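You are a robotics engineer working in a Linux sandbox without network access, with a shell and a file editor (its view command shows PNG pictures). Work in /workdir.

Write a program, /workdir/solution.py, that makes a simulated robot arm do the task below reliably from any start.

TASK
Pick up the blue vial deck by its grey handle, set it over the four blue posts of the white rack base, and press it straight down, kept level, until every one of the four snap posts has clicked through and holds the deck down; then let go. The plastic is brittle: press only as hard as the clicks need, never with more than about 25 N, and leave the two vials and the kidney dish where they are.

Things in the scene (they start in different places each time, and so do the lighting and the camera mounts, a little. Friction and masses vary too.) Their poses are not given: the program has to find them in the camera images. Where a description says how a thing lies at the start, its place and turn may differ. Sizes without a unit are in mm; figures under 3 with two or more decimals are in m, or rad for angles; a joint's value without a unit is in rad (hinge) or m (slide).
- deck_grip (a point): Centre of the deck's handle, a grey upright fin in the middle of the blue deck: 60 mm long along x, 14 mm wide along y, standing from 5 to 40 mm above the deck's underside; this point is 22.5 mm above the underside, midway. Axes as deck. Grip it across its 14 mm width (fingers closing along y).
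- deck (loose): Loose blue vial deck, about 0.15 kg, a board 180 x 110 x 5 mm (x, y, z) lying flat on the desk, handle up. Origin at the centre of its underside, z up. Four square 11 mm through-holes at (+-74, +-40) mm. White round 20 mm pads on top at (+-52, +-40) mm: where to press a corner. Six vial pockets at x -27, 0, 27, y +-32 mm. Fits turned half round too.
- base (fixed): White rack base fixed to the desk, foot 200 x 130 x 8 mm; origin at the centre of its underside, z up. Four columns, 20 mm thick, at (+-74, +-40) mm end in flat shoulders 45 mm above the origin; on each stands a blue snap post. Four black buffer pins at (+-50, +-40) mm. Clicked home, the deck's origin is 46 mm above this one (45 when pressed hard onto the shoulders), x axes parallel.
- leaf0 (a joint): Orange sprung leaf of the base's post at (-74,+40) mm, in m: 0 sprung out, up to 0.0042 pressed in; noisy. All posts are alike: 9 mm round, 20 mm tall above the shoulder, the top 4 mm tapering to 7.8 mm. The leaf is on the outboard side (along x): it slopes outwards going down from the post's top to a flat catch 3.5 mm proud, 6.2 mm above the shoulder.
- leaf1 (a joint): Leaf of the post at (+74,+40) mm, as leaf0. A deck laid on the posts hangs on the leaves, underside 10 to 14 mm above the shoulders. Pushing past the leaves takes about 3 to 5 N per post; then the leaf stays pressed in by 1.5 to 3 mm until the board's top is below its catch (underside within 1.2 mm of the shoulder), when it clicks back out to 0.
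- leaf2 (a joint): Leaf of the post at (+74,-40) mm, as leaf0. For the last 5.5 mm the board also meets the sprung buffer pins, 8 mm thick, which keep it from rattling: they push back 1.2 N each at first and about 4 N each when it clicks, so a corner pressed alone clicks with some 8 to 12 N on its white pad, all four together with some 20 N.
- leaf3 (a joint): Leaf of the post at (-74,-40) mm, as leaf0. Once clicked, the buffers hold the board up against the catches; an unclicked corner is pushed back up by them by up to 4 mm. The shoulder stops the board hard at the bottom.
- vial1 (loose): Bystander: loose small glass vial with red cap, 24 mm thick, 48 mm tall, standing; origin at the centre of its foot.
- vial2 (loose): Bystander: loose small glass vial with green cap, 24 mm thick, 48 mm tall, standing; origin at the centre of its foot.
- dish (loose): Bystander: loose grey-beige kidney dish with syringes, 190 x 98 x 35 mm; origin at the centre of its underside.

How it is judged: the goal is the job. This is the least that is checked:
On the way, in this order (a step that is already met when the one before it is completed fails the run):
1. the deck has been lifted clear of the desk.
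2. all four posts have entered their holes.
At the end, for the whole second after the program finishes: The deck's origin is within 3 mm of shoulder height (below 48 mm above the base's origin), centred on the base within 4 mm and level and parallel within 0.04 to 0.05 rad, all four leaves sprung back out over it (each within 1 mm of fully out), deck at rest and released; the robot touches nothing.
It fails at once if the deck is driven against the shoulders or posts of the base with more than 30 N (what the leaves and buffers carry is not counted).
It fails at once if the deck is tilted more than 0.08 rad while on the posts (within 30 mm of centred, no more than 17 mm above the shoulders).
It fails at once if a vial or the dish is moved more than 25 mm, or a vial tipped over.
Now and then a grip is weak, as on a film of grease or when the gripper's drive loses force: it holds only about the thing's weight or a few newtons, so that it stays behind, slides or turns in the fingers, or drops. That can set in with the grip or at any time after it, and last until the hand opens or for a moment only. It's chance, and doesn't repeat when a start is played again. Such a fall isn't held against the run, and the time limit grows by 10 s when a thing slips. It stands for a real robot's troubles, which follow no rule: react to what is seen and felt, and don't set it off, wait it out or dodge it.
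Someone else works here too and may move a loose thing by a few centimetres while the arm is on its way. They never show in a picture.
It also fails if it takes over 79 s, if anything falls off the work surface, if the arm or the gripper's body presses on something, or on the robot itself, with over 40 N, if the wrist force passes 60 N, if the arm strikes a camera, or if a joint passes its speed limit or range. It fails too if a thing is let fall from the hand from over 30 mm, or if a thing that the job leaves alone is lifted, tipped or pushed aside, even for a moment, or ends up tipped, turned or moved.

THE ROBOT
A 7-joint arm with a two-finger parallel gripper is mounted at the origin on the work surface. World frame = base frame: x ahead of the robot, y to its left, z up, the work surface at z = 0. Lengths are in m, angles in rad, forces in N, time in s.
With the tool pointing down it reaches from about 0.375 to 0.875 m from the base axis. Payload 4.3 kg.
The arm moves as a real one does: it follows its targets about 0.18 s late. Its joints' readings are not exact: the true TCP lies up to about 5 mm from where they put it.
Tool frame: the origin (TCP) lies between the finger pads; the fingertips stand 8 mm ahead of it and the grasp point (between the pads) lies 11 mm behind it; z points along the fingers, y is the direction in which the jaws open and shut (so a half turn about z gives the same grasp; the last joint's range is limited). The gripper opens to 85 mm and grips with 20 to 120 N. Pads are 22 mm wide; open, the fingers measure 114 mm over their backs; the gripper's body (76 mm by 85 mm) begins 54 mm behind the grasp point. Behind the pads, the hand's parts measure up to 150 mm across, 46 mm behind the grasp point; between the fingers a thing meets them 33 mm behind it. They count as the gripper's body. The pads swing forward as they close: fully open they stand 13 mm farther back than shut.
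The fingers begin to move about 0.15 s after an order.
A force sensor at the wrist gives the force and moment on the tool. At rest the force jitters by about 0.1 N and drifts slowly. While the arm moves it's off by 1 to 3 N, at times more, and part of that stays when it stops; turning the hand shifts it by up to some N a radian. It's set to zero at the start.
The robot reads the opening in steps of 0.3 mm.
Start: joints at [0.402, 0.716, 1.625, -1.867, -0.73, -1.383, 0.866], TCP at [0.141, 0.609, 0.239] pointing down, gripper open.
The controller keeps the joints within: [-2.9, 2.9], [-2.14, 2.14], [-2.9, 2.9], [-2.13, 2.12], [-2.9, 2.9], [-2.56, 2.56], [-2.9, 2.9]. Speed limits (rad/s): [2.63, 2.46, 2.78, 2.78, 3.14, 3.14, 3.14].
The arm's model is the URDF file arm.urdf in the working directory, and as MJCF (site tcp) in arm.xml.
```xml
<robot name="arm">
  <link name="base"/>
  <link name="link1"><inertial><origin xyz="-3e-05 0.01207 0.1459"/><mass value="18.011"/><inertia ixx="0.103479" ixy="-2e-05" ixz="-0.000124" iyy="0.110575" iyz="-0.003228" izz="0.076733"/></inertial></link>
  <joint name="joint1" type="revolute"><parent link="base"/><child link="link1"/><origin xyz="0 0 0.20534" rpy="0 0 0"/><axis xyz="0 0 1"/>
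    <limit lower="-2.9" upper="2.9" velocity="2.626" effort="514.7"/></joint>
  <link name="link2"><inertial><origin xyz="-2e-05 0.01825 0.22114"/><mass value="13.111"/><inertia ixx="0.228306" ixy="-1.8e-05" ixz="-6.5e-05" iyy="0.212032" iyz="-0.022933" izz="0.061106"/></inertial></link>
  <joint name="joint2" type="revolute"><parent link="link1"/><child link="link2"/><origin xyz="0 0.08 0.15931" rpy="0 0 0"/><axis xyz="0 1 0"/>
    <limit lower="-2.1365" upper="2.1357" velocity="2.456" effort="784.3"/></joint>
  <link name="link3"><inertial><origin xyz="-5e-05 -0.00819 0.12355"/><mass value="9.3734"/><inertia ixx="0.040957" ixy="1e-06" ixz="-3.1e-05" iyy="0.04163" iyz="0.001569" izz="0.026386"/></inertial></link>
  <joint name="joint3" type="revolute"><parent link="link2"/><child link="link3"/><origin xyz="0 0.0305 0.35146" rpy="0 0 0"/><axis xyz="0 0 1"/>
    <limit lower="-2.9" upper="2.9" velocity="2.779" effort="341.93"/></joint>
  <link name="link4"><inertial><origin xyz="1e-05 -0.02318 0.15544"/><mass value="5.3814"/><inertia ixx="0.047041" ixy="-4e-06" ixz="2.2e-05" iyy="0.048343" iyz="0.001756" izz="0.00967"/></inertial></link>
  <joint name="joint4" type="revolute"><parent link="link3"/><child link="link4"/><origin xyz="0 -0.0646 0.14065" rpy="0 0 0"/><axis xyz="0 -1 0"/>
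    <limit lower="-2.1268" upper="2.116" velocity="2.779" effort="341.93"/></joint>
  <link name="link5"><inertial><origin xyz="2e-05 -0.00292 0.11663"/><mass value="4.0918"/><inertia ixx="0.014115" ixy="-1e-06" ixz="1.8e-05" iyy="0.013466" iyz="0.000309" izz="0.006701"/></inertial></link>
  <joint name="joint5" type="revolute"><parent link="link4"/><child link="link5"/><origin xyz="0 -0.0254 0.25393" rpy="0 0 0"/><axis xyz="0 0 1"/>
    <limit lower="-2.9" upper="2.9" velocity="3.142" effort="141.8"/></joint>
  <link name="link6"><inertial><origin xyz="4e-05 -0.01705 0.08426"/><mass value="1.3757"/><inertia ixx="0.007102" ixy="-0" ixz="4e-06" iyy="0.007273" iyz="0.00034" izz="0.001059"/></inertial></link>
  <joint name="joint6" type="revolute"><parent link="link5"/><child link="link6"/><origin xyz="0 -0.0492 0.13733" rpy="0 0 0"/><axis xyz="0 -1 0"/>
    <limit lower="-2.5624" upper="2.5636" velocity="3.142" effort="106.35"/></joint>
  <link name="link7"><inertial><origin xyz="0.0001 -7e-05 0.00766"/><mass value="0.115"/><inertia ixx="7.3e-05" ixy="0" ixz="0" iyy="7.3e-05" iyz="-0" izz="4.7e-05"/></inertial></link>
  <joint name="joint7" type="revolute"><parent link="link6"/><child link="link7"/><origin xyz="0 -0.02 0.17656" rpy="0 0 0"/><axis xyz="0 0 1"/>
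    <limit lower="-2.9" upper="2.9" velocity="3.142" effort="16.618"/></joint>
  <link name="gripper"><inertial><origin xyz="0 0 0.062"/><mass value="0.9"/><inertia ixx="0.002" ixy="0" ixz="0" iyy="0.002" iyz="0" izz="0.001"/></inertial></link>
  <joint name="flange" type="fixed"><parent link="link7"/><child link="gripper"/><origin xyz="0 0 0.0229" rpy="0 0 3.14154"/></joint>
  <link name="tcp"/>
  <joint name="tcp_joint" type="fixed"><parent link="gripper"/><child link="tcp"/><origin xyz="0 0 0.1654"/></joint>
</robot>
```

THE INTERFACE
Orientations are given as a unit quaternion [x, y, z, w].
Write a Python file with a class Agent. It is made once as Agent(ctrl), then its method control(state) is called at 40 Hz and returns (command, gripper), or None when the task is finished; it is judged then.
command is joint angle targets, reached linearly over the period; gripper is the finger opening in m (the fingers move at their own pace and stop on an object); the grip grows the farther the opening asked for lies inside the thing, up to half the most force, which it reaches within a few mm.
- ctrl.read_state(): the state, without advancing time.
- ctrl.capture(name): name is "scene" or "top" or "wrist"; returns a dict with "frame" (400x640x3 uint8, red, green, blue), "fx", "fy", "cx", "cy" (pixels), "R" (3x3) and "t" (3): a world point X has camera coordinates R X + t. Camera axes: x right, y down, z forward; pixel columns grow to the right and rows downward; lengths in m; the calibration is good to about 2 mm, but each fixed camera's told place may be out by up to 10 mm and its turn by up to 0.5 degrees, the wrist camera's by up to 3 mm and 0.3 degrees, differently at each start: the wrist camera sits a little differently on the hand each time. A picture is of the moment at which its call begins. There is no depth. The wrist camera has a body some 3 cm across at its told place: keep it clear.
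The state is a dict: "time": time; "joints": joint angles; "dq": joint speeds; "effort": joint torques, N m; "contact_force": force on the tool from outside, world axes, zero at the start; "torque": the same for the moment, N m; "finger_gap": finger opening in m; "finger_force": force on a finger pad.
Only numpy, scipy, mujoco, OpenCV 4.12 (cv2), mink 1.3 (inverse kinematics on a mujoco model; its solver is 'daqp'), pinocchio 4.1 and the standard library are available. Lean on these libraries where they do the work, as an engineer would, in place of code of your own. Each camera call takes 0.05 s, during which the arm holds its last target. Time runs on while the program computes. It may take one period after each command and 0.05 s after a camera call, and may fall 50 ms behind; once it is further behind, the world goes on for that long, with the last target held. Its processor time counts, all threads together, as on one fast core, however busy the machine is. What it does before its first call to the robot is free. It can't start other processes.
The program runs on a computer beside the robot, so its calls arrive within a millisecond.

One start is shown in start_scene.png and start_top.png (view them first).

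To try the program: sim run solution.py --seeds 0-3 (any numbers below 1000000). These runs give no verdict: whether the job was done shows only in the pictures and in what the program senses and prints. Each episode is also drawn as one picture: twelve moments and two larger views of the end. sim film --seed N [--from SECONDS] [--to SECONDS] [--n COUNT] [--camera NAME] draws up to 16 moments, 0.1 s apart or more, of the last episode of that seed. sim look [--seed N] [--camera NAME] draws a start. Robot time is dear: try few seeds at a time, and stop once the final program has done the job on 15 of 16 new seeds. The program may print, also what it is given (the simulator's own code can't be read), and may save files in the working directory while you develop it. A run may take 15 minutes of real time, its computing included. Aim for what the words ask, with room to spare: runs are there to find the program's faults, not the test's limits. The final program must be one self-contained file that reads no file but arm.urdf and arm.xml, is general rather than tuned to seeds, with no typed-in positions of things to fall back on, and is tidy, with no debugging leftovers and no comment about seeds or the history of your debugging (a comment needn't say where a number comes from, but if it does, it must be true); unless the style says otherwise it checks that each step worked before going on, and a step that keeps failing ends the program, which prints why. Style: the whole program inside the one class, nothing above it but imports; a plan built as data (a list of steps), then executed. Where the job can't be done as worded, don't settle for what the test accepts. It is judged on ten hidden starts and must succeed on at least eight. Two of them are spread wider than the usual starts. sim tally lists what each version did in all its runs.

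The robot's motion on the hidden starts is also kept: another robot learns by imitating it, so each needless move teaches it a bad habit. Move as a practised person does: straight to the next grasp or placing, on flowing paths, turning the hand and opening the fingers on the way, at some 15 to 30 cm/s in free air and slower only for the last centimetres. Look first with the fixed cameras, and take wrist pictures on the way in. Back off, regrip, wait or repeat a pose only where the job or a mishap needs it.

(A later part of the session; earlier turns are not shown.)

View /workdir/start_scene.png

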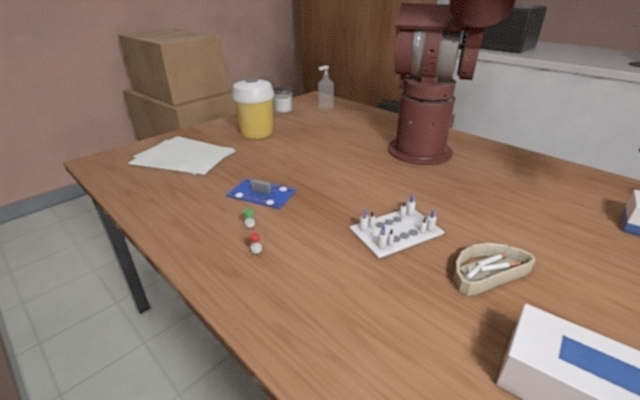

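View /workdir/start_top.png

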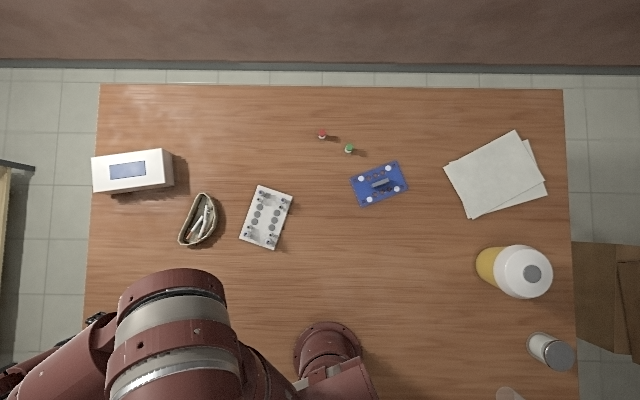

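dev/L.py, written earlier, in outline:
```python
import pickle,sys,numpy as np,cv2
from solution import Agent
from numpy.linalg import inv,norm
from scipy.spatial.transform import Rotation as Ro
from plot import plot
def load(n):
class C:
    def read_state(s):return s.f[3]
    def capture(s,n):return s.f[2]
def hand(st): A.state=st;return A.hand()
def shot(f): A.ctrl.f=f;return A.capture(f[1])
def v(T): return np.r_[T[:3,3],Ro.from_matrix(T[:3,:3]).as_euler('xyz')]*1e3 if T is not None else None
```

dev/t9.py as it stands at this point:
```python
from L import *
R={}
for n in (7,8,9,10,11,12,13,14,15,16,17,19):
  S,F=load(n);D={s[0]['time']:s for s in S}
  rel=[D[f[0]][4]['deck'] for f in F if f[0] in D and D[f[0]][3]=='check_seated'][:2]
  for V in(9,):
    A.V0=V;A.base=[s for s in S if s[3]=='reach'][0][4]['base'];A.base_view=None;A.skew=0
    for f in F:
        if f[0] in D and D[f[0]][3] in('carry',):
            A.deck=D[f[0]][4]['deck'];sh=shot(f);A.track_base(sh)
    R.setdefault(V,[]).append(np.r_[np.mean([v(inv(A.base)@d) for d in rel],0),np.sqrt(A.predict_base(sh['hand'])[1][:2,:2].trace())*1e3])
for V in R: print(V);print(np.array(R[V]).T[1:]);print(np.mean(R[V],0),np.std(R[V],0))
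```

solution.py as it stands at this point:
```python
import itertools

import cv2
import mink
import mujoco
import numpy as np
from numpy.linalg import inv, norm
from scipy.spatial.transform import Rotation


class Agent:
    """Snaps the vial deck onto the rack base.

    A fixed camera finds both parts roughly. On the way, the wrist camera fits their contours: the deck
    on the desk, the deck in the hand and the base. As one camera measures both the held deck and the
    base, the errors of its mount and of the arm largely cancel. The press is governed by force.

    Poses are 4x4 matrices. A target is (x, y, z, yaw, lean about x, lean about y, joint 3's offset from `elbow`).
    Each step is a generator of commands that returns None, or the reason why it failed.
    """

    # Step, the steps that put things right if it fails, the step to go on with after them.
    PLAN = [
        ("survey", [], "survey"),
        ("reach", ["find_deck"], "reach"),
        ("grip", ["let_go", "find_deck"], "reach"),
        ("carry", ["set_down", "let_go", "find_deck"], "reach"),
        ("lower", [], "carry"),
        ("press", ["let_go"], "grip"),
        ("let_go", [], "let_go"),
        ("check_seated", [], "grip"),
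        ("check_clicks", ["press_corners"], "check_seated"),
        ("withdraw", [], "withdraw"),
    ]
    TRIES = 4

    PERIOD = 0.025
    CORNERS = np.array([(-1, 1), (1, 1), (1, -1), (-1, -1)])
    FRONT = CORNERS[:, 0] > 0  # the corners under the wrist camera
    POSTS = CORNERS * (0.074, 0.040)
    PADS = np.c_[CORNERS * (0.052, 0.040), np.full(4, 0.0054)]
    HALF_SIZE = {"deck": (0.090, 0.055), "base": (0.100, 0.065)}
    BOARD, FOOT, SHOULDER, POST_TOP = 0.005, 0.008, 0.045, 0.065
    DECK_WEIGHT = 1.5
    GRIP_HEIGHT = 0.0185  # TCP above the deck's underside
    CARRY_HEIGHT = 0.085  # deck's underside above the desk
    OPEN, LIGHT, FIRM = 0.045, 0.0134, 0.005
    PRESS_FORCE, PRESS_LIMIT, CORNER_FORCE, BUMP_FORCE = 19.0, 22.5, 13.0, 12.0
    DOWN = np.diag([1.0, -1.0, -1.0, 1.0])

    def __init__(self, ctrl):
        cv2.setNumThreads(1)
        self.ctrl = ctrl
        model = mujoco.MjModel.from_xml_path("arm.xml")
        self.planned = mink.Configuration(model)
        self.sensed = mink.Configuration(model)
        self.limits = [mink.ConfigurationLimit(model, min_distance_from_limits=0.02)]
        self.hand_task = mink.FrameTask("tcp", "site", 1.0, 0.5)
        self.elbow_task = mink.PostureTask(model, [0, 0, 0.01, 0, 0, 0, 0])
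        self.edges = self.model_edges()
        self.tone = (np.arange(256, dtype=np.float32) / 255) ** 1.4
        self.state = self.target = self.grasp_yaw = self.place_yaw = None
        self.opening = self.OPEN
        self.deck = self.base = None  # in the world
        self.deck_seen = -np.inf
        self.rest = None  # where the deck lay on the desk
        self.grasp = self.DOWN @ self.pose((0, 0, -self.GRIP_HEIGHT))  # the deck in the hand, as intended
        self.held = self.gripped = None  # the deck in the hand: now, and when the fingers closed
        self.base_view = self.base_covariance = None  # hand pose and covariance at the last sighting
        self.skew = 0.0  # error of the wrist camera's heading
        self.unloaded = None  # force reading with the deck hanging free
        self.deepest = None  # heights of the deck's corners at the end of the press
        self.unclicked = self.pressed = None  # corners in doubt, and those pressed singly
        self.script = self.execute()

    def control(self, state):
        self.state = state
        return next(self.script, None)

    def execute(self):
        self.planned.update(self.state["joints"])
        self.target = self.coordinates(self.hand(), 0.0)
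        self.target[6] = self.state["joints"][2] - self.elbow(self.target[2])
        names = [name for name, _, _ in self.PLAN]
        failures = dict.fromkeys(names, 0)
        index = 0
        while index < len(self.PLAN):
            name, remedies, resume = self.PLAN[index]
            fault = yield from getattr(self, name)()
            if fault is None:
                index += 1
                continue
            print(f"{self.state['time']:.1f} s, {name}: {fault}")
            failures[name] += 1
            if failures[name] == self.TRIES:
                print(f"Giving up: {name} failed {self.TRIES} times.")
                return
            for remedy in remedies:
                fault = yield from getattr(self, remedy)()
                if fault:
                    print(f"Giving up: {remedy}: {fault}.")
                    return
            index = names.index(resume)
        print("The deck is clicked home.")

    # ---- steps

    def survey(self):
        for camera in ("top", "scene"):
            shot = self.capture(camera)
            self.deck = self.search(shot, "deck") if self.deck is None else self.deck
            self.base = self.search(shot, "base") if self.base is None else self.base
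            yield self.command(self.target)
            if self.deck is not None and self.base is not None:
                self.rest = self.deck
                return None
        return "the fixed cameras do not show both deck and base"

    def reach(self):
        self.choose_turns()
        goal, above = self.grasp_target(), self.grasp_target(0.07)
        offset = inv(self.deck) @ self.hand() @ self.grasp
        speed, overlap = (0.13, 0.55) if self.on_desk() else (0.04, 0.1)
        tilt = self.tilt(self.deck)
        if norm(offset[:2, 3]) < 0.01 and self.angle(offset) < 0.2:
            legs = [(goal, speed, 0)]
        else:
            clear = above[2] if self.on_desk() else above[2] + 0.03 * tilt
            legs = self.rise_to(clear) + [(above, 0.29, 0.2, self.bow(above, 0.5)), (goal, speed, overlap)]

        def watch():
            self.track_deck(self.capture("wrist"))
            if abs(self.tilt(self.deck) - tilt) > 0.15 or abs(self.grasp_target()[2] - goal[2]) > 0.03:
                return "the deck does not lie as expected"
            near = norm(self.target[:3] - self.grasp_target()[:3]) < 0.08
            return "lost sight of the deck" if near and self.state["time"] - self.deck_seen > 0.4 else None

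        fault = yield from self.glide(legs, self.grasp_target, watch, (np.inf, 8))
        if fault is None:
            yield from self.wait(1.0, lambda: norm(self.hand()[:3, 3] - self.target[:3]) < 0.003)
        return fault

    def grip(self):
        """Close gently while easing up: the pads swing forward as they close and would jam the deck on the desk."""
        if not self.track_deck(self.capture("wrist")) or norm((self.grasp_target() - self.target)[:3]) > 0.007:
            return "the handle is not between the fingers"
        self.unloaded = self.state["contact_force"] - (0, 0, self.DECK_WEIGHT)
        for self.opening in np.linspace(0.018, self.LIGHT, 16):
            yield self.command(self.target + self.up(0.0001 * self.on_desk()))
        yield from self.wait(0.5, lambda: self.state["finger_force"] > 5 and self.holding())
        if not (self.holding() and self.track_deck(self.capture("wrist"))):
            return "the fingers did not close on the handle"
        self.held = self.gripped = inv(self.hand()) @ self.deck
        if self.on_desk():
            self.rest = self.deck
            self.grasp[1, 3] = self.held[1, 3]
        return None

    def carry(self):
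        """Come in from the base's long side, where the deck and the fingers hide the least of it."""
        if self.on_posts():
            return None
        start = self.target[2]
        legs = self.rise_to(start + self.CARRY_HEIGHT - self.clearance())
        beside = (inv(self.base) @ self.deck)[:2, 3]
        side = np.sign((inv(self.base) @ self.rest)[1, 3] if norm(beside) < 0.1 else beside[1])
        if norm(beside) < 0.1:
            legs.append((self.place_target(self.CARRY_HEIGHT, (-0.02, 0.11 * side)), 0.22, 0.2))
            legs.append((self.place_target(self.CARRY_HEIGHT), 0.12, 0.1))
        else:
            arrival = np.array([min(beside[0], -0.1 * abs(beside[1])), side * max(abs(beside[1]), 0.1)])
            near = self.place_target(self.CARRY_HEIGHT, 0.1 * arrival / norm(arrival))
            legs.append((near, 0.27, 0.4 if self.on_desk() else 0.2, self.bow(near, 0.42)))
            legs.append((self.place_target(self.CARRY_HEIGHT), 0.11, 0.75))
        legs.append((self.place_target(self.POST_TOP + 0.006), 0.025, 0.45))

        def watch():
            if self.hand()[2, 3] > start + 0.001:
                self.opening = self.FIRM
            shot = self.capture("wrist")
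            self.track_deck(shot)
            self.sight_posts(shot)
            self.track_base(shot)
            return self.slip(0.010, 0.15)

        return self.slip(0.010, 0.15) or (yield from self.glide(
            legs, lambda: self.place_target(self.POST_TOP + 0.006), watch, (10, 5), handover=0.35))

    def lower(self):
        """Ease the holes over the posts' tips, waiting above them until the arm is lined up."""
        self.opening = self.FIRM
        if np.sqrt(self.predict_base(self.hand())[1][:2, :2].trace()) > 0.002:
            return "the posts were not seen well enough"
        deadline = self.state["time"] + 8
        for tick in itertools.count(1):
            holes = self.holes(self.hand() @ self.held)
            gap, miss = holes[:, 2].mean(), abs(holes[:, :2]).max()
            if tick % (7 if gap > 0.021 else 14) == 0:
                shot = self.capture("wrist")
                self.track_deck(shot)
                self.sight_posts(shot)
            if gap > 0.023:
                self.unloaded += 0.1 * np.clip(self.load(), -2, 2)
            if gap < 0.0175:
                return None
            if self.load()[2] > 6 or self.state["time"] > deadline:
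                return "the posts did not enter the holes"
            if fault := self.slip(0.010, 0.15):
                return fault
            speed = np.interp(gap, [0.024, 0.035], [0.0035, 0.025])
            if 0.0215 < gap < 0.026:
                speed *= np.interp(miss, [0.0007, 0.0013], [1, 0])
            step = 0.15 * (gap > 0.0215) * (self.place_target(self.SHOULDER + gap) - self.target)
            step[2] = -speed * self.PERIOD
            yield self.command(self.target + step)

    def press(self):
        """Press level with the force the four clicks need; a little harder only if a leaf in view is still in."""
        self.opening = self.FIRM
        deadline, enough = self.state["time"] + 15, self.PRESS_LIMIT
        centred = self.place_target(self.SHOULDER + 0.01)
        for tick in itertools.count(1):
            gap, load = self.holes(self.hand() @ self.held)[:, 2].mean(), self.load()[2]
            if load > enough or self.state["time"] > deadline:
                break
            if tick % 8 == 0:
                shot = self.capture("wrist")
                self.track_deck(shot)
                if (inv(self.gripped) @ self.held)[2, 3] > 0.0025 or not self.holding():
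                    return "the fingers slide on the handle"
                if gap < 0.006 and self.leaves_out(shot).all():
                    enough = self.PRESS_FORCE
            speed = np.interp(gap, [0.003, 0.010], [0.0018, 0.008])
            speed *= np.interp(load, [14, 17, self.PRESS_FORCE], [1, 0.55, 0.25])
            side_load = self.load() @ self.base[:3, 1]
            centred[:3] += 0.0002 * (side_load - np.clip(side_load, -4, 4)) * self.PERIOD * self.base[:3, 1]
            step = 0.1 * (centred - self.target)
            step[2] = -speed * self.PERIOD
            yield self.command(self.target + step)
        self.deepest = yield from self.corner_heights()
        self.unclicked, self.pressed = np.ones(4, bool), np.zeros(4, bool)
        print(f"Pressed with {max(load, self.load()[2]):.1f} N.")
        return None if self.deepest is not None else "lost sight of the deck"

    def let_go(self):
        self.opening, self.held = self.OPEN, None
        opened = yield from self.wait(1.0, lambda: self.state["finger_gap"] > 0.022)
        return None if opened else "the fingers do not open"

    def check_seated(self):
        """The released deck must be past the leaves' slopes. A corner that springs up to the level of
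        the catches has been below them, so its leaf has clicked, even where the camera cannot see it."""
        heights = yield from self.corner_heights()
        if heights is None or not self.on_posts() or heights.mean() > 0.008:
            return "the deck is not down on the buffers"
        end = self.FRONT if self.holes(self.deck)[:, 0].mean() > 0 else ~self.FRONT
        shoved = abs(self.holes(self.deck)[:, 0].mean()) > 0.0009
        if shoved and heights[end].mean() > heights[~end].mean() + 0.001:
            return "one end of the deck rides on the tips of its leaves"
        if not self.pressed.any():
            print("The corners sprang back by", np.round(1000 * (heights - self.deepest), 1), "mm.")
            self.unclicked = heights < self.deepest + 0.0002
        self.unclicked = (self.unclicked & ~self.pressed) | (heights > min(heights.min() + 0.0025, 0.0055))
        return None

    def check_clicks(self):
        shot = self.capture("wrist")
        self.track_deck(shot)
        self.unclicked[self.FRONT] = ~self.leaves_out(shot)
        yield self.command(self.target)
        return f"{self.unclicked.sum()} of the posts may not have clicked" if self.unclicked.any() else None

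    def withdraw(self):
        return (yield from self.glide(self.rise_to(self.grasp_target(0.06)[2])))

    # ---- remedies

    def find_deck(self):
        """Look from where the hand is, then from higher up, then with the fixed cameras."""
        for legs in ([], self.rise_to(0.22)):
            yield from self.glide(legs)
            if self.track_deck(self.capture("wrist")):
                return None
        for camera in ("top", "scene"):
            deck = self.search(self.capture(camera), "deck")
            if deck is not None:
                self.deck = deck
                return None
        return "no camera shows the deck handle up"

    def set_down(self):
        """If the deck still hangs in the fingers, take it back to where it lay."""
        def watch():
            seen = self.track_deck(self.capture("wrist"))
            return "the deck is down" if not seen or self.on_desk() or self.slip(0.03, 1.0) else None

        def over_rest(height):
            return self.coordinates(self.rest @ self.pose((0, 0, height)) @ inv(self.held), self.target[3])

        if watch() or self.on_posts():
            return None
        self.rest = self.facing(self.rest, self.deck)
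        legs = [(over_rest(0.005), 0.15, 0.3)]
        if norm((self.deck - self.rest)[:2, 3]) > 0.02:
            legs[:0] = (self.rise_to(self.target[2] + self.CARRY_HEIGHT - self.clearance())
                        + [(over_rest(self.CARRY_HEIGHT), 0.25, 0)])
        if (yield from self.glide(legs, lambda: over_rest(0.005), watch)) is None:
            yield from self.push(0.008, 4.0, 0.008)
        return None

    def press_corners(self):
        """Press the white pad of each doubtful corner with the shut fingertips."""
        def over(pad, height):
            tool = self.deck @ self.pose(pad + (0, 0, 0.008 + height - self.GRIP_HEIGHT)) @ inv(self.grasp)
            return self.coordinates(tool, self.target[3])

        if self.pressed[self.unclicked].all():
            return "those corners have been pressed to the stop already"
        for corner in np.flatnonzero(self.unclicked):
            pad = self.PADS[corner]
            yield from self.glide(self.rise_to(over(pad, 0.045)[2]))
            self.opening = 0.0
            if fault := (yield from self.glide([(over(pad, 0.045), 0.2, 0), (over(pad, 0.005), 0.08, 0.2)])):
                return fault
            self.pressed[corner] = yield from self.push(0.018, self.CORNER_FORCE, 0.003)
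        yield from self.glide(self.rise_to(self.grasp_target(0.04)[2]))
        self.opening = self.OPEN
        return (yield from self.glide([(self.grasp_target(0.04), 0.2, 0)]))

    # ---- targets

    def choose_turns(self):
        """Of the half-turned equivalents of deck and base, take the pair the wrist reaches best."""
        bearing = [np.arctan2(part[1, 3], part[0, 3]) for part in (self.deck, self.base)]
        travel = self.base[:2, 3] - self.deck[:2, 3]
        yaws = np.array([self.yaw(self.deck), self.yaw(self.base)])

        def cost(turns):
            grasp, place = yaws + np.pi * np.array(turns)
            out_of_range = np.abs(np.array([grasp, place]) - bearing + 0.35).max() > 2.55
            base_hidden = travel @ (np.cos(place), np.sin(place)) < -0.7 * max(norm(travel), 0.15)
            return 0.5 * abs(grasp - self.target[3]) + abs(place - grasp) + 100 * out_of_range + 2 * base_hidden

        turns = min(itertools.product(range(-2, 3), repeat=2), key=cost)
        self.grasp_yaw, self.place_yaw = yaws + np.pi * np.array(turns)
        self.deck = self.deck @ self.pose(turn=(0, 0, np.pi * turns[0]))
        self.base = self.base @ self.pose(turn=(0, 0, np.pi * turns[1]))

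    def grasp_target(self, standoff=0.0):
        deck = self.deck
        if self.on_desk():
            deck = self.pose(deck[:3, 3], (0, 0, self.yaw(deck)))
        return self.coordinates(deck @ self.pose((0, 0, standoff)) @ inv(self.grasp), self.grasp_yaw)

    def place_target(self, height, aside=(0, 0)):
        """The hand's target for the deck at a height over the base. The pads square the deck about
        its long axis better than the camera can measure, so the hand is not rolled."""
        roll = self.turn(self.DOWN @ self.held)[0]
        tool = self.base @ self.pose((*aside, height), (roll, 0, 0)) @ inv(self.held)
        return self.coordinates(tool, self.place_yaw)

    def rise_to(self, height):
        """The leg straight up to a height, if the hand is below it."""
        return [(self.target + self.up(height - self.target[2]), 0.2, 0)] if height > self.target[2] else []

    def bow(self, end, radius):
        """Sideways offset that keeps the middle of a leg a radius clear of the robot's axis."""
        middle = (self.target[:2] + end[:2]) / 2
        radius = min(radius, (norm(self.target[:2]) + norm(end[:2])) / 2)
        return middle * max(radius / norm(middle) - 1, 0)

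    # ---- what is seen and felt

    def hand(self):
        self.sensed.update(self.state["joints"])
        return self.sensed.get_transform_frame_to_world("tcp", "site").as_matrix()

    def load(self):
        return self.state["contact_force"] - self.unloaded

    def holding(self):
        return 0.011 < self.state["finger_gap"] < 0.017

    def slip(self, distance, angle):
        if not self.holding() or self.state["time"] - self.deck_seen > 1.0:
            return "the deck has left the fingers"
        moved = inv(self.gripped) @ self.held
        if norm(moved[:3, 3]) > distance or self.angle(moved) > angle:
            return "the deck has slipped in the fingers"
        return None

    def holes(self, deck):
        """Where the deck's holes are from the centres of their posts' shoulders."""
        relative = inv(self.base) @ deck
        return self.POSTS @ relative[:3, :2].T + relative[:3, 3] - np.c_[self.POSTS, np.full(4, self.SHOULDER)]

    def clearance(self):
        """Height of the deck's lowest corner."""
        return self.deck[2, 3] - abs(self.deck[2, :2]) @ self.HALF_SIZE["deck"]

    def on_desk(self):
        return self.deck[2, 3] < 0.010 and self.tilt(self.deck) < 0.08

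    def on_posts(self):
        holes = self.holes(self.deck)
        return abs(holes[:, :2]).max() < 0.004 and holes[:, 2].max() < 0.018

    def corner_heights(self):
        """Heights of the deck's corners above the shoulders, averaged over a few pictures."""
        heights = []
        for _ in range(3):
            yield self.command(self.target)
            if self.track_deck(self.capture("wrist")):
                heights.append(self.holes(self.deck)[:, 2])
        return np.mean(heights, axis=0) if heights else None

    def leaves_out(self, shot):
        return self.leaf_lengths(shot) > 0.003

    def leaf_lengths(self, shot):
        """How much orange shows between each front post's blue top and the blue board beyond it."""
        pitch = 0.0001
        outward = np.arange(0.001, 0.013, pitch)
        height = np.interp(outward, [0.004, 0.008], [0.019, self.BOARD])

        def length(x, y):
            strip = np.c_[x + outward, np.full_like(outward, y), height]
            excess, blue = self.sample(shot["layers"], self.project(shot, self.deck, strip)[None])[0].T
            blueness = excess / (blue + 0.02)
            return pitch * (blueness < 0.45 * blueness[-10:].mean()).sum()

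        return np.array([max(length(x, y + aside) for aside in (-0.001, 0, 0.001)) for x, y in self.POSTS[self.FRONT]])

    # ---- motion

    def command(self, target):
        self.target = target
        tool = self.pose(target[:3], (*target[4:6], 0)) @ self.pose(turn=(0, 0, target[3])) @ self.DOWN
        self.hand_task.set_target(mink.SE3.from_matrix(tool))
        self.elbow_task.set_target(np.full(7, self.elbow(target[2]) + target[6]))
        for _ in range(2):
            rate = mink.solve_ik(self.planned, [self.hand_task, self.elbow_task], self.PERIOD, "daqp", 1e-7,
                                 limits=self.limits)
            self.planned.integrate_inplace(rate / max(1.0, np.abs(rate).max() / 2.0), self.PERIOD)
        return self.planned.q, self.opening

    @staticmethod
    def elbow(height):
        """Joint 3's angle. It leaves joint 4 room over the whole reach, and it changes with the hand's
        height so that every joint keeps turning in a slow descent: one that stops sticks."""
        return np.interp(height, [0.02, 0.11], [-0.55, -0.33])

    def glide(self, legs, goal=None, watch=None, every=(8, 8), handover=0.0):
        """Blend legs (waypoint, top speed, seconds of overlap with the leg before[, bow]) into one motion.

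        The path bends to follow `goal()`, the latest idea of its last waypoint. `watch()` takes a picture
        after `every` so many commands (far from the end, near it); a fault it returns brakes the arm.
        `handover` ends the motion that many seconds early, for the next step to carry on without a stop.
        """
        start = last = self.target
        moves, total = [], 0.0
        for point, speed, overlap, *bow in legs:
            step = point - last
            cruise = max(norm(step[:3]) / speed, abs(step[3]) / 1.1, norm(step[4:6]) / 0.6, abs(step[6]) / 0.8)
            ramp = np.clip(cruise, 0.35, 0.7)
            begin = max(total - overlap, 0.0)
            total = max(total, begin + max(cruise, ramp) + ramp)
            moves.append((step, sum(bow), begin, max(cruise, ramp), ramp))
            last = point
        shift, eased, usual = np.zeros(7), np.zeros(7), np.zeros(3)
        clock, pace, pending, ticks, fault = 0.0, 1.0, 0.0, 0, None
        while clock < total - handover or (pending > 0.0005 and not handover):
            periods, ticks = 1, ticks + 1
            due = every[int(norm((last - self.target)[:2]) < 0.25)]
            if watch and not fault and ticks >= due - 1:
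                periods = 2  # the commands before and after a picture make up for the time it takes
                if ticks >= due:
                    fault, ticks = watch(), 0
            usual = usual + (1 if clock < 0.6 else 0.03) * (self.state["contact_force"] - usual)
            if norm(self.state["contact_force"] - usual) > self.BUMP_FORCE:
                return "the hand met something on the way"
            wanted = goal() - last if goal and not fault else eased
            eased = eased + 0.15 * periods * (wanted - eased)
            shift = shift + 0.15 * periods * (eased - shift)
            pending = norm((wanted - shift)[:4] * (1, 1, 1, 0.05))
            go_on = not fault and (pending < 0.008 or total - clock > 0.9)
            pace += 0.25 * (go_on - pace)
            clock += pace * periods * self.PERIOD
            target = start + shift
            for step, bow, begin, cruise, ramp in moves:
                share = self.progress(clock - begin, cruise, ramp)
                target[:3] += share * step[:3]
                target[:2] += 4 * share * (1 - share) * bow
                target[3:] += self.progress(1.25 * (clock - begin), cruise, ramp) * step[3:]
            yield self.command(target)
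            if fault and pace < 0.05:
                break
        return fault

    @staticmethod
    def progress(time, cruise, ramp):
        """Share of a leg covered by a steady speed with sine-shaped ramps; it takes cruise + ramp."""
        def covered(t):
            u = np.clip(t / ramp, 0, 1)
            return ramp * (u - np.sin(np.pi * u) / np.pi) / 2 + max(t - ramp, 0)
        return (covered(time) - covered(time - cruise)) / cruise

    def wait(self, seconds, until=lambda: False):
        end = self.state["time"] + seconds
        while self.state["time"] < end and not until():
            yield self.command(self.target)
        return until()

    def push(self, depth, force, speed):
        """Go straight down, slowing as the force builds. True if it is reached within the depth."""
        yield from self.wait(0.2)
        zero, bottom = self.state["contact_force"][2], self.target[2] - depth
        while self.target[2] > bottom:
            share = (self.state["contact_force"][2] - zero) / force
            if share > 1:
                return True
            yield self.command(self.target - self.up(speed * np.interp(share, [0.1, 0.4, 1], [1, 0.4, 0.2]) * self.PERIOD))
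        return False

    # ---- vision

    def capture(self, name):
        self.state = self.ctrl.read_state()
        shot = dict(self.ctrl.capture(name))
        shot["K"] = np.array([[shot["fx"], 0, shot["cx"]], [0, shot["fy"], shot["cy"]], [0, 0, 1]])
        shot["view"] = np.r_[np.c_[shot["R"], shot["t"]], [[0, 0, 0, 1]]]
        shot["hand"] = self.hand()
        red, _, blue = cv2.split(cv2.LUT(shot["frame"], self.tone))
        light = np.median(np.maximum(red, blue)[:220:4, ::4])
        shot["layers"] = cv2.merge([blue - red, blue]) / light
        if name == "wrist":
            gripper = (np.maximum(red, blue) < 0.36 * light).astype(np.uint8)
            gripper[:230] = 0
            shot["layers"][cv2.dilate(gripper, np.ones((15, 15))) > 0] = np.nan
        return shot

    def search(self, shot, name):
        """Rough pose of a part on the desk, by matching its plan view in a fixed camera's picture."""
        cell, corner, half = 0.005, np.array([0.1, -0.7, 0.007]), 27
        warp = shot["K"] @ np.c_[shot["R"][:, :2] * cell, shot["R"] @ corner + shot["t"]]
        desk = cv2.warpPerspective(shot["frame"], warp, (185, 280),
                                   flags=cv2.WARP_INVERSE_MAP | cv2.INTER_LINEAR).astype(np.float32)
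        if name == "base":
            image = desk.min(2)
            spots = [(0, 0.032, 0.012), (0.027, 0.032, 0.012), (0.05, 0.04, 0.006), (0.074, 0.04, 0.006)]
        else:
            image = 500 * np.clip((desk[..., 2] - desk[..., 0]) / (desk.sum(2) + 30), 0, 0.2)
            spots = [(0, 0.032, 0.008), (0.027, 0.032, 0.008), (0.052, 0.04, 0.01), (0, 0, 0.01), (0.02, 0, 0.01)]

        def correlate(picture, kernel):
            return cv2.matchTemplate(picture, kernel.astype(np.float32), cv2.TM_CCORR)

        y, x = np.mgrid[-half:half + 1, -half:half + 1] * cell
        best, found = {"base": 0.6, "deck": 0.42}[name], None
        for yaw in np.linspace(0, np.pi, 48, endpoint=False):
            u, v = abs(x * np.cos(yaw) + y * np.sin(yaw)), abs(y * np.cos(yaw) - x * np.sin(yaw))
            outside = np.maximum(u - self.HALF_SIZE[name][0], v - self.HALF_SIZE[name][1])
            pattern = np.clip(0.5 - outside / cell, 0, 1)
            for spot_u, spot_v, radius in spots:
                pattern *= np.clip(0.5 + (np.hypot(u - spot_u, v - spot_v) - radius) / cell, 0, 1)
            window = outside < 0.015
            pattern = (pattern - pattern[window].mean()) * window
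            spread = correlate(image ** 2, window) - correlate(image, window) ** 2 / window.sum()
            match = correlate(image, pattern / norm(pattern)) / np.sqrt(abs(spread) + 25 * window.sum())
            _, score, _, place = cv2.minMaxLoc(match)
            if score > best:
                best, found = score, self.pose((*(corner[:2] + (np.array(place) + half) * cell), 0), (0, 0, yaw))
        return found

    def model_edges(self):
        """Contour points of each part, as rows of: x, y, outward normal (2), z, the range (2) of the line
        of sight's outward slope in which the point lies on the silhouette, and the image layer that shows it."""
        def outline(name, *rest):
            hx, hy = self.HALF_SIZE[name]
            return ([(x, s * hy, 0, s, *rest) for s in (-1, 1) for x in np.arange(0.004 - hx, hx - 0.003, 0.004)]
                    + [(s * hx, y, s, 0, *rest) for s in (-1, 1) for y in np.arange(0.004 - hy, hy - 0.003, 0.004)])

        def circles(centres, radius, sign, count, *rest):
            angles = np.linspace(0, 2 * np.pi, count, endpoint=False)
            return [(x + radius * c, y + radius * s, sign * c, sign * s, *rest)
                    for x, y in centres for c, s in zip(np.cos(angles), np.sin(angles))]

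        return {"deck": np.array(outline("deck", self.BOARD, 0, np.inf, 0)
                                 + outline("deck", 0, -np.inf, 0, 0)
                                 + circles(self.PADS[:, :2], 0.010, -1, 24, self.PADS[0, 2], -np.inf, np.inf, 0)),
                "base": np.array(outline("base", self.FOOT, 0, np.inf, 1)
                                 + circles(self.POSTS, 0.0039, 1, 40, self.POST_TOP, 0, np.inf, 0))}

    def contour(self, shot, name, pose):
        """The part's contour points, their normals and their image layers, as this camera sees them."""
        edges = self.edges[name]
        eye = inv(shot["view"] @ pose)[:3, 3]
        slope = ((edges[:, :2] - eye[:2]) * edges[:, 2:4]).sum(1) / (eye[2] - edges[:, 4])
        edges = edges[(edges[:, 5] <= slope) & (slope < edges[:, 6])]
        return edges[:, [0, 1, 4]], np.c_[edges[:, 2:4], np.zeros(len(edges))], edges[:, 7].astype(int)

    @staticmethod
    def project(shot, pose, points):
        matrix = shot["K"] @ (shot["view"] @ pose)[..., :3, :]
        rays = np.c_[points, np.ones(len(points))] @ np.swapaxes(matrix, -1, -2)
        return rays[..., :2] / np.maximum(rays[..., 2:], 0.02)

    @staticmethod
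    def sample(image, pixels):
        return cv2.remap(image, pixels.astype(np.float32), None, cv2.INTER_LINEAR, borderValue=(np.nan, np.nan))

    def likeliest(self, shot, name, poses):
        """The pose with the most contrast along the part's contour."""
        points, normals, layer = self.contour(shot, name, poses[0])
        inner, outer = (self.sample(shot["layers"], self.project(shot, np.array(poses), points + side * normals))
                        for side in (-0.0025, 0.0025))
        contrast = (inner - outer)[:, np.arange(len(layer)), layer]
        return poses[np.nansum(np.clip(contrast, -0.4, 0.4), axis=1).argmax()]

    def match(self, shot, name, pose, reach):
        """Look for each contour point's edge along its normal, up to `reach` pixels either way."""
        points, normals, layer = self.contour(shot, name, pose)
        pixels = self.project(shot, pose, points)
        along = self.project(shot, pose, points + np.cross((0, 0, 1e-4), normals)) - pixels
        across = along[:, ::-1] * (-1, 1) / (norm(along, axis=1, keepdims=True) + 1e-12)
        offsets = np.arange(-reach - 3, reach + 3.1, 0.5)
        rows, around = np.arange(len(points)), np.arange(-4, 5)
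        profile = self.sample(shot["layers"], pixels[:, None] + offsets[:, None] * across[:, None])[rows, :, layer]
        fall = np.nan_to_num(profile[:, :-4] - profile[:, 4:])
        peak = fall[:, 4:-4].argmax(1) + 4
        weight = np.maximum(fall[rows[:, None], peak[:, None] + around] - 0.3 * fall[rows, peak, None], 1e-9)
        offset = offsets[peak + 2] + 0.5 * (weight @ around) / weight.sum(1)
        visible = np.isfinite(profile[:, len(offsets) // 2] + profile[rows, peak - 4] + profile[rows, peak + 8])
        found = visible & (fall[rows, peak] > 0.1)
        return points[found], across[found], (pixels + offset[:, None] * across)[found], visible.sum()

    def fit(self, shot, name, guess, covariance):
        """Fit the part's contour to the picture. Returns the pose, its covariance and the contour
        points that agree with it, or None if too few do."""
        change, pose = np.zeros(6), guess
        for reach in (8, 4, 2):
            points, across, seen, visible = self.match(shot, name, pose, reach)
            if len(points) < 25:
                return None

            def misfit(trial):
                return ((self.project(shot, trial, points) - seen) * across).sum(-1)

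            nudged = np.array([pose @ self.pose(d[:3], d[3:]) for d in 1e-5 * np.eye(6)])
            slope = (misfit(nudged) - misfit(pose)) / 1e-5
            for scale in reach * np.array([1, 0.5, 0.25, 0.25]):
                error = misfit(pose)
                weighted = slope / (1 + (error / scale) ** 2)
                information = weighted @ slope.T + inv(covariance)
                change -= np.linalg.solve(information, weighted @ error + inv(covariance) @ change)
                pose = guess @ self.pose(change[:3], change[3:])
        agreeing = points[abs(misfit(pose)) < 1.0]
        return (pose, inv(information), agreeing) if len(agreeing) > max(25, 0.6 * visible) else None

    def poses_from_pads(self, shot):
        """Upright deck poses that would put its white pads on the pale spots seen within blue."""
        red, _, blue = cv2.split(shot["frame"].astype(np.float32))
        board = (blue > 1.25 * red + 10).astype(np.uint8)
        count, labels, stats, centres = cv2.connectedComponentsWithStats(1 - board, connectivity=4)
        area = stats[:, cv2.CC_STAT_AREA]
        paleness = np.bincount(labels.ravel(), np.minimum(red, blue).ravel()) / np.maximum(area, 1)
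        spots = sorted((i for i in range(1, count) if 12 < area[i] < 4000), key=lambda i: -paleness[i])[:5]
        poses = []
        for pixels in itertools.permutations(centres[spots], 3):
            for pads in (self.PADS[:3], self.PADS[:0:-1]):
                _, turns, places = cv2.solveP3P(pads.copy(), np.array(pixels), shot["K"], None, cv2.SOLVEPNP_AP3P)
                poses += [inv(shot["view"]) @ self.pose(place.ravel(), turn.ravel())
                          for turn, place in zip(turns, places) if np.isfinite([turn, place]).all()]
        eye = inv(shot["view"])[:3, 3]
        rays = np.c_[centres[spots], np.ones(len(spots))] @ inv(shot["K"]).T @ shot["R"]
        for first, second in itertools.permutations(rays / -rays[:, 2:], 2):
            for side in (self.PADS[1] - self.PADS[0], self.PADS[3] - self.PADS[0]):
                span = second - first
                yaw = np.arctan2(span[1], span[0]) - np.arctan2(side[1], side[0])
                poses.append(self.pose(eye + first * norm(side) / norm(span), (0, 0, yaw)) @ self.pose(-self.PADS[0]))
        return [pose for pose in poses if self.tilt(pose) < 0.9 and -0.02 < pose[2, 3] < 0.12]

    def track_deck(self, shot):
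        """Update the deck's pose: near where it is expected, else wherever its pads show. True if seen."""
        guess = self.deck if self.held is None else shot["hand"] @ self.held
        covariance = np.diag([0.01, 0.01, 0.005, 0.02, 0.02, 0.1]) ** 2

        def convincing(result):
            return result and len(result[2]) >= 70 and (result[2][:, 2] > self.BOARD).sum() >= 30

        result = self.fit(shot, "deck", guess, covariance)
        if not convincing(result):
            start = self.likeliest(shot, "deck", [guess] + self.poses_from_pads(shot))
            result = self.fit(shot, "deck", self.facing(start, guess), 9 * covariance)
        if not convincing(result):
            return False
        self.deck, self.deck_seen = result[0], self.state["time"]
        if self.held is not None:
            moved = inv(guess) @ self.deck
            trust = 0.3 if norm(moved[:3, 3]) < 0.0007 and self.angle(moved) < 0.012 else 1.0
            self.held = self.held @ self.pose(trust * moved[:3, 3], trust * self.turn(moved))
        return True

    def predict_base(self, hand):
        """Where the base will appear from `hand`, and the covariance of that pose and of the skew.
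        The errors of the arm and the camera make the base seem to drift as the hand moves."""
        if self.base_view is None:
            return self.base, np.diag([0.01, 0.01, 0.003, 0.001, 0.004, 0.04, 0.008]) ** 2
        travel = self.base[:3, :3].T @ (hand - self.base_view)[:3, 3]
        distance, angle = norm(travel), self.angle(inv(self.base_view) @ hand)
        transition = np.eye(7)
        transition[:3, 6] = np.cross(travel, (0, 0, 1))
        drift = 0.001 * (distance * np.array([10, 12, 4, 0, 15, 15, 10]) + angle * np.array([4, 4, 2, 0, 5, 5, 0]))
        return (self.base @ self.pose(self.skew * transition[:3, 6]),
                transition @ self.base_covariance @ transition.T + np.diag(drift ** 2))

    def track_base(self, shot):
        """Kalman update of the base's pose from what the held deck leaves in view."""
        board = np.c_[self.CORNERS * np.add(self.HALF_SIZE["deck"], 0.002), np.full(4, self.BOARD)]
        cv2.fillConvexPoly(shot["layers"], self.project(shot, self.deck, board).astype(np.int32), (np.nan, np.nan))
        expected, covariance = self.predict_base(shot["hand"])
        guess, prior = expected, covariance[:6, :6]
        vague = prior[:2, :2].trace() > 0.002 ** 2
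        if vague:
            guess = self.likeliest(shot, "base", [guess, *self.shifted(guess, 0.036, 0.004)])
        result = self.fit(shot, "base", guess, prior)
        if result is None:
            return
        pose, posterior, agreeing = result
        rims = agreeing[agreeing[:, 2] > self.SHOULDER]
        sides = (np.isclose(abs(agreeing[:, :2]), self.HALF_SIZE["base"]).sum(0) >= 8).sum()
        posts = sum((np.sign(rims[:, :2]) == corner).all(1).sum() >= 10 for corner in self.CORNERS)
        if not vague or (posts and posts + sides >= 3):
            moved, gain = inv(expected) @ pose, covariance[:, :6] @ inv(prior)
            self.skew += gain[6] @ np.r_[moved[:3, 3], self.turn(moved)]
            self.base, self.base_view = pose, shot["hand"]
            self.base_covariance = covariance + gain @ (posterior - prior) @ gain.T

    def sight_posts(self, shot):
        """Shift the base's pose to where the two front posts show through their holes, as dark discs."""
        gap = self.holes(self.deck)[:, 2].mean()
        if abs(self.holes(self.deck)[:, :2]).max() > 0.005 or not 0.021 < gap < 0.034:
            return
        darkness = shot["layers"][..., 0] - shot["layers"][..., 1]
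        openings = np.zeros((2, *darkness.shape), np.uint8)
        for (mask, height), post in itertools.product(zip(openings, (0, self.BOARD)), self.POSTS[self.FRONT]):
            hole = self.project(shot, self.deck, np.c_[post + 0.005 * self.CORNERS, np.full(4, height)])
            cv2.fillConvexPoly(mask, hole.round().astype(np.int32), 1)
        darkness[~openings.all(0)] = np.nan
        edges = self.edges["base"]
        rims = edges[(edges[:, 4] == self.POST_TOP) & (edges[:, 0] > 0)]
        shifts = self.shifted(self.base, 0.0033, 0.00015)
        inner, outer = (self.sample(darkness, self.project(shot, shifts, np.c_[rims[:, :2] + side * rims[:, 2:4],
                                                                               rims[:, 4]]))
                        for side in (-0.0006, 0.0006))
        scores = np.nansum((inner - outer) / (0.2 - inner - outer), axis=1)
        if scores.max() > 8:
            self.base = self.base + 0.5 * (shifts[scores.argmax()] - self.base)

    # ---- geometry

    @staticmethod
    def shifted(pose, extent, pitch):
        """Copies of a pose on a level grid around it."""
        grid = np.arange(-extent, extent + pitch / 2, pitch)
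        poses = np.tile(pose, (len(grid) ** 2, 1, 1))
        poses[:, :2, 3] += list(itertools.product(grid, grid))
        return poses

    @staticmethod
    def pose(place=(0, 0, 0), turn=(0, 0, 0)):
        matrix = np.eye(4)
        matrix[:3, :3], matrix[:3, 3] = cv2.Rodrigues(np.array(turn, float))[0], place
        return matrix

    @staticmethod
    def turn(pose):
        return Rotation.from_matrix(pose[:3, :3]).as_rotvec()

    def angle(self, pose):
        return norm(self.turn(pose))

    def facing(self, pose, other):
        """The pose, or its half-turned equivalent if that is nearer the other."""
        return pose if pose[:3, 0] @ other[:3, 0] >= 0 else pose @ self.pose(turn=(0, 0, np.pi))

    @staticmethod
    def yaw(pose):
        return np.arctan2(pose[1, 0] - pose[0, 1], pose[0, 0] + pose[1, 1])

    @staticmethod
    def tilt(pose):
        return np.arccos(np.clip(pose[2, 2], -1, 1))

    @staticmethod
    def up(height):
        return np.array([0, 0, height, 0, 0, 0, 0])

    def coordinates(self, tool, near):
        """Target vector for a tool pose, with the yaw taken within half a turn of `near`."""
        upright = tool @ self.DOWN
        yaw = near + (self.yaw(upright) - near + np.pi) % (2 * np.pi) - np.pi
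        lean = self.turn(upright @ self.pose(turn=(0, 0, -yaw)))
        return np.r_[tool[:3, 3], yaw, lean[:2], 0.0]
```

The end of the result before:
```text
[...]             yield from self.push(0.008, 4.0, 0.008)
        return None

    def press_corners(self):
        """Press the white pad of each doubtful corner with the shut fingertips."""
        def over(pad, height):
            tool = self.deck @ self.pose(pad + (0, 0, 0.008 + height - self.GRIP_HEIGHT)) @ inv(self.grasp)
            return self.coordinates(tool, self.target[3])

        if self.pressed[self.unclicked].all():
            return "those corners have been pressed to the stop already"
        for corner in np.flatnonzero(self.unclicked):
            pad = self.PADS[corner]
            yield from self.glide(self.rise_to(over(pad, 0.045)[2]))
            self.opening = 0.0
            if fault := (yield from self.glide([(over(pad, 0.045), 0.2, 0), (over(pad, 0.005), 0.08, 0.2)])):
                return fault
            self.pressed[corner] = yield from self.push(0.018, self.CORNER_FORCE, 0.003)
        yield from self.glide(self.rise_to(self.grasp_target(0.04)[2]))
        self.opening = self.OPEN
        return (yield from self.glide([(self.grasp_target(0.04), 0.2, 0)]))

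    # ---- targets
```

```bash
cd /workdir; python3 - <<'E'
exec(open('dev/ed.py').read())
between('        for self.opening in','    def carry','''        ease = self.up(0 if self.on_posts() else 0.0001)
        for opening in np.linspace(0.018, self.LIGHT, 16):
            self.opening = opening
            yield self.command(self.target + ease)
        closed = yield from self.wait(0.5, lambda: self.state["finger_force"] > 5 and self.holding())
        if not (closed and self.track_deck(self.capture("wrist"))):
            return "the fingers have no hold on the handle"
        self.held = self.gripped = inv(self.hand()) @ self.deck
        if self.on_desk():
            self.rest = self.deck
            self.grasp[1, 3] = self.held[1, 3]  # the camera's sideways error, now known
            if self.base_view is None:
                self.base[2, 3] = self.deck[2, 3]  # the desk's height as arm and camera see it
        return None

''')
rep('''        """Close gently while easing up: the pads swing forward as they close and would jam the deck on the desk."""''','''        """Close gently while easing up: the closing pads swing forward and would jam the deck on the desk."""''')
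rep("[0.01, 0.01, 0.003, 0.001,","[0.01, 0.01, 0.0004, 0.001,")
rep("        drift = 0.001 * (distance * np.array([10, 12, 4, 0, 15, 15, 10]) + angle * np.array([4, 4, 2, 0, 5, 5, 0]))\n","        drift = distance * self.DRIFT_PER_M + angle * self.DRIFT_PER_RAD\n")
rep("    DOWN = np","""    # Of the base's x, y, z, roll, pitch, yaw and the camera's skew, as the hand travels and turns.
    DRIFT_PER_M = np.array([0.010, 0.012, 0.001, 0, 0.015, 0.015, 0.010])
    DRIFT_PER_RAD = np.array([0.004, 0.004, 0.0005, 0, 0.005, 0.005, 0])
    DOWN = np""")
rep('''        if self.on_desk():
            deck = self.pose(deck''','''        if self.tilt(deck) < 0.1:
            deck = self.pose(deck''')
rep('''            clear = above[2] if self.on_desk() else above[2] + 0.03 * tilt
            legs = self.rise_to(clear) + [(above, 0.29, 0.2, self.bow(above, 0.5)), (goal, speed, overlap)]''','''            legs = self.rise_to(above[2] + 0.03 * tilt)
            legs += [(above, 0.29, 0.2, self.bow(above, 0.5)), (goal, speed, overlap)]''')
rep('''        side = np.sign((inv(self.base) @ self.rest)[1, 3] if norm(beside) < 0.1 else beside[1])
        if norm(beside) < 0.1:
            legs.append((self.place_target(self.CARRY_HEIGHT, (-0.02, 0.11 * side)), 0.22, 0.2))''','''        if norm(beside) < 0.1:
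            side = np.copysign(0.11, (inv(self.base) @ self.rest)[1, 3])
            legs.append((self.place_target(self.CARRY_HEIGHT, (-0.02, side)), 0.22, 0.2))''')
rep('''np.array([min(beside[0], -0.1 * abs(beside[1])), side * max(abs(beside[1]), 0.1)])''','''np.array([min(beside[0], -0.2 * abs(beside[1])), np.copysign(abs(beside).max(), beside[1])])''')
rep('self.state["finger_gap"] > 0.022','self.state["finger_gap"] > 0.032')
rep("if gap < 0.0175:","if gap < 0.018:")
rep("[0.024, 0.035], [0.0035, 0.025]","[0.0235, 0.035], [0.004, 0.025]")
rep("if 0.0215 < gap < 0.026:","if 0.021 < gap < 0.025:");rep("(gap > 0.0215)","(gap > 0.021)")
rep('''    def leaves_out(self, shot):
''','''    def leaves_out(self, shot):
        """A leaf that has clicked shows about 4 mm of its length, one that is pressed in about 2 mm."""
''')
rep('''    def capture(self, name):
''','''    def capture(self, name):
        """A picture with two layers, blue less red and blue, that are nan where the gripper is in the way."""
''')
rep('''{"base": 0.6, "deck": 0.42}''','''{"base": 0.62, "deck": 0.42}''')
save()
E
sed -i "s/A.base_view=None;A.skew=0/A.base_view=None;A.skew=0;A.base[2,3]=[s for s in S if s[3]=='carry'][0][4]['deck'][2,3]/" dev/t9.py; python3 dev/t9.py
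cat > dev/t12.py <<'E'
from L import *
rng=np.random.default_rng(0);W=[]
for k in range(70):
    a=Agent(None);q=np.array([0.402,0.716,1.625,-1.867,-0.73,-1.383,0.866]);a.state=dict(joints=q,time=0,contact_force=np.zeros(3),finger_gap=.013)
    a.planned.update(q);a.target=a.coordinates(a.hand(),0);a.target[6]=q[2]-a.elbow(a.target[2])
    s=rng.choice([-1,1]);a.deck=a.rest=a.pose([rng.uniform(.38,.75),s*rng.uniform(.05,.38),0],[0,0,rng.uniform(0,3.14)]);a.base=a.pose([rng.uniform(.39,.72),-s*rng.uniform(.12,.38),0],[0,0,rng.uniform(-.9,.9)])
    a.capture=lambda n:None;a.track_deck=a.sight_posts=a.track_base=lambda s:True;a.deck_seen=1e9;Q=[];E=[];P=[]
    def run(g):
        for c,_ in g: a.state['joints']=c;a.state['time']+=.025;Q.append(c);P.append(a.hand()[:3,3]);E.append(norm(P[-1]-a.target[:3]))
    run(a.reach());a.held=a.gripped=a.grasp;run(a.carry());run(a.glide([(a.place_target(.045),.02,0)]))
    Q=np.array(Q);W.append([max(E)*1e3,abs(Q[4:]-Q[:-4]).max()*10,abs(Q[:,6]).max(),Q[:,3].min(),Q[:,5].max(),*a.deck[:2,3],*a.base[:2,3]])
W=np.array(W);print(W.max(0),W.min(0));print(W[np.argsort(-W[:,0])[:4]]);print(W[np.argsort(-W[:,1])[:3]])
E
python3 dev/t12.py
```

```text
9
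[[  0.36  -0.03   0.63  -0.16   1.01   0.49   0.17   0.28   0.48   0.33  -0.82  -1.29]
 [ 46.14  46.49  46.78  47.78  46.42  46.52  46.64  46.13  46.91  46.69  46.45  46.61]
 [ -3.45  -3.87  -1.42   1.12 -10.63  -5.32  -1.07  -0.43   3.05  -7.58  -2.67  -1.71]
 [  3.02   2.54   4.5    0.14   1.83   3.47  -3.97   0.61  -0.7   -0.09  -0.    -2.72]
 [  0.69   4.05   2.76   0.99   0.19   1.31  -0.16  -0.21   0.72   0.14   0.81   1.2 ]
 [  0.78   0.85   0.61   0.56   0.72   0.87   0.56   0.53   0.67   0.57   0.73   0.53]]
[ 0.51  0.12 46.63 -2.83  0.72  1.04  0.67] [0.7  0.61 0.41 3.58 2.4  1.19 0.12]
[ 0.11  2.69  2.78 -1.87 -0.53  0.74  0.37  0.71  0.38] [ 0.    0.87  0.87 -2.11 -0.92  0.38 -0.38  0.4  -0.37]
[[ 0.11  1.78  2.08 -2.11 -0.78  0.74 -0.31  0.66  0.28]
 [ 0.11  2.69  1.17 -2.04 -0.74  0.59  0.05  0.63 -0.29]
 [ 0.11  1.11  0.87 -2.11 -0.78  0.68 -0.37  0.53  0.37]
 [ 0.09  2.47  2.63 -2.03 -0.69  0.54 -0.19  0.43  0.36]]
[[ 0.11  2.69  1.17 -2.04 -0.74  0.59  0.05  0.63 -0.29]
 [ 0.08  2.5   2.25 -2.04 -0.74  0.59 -0.11  0.56  0.14]
 [ 0.09  2.47  2.63 -2.03 -0.69  0.54 -0.19  0.43  0.36]]
```

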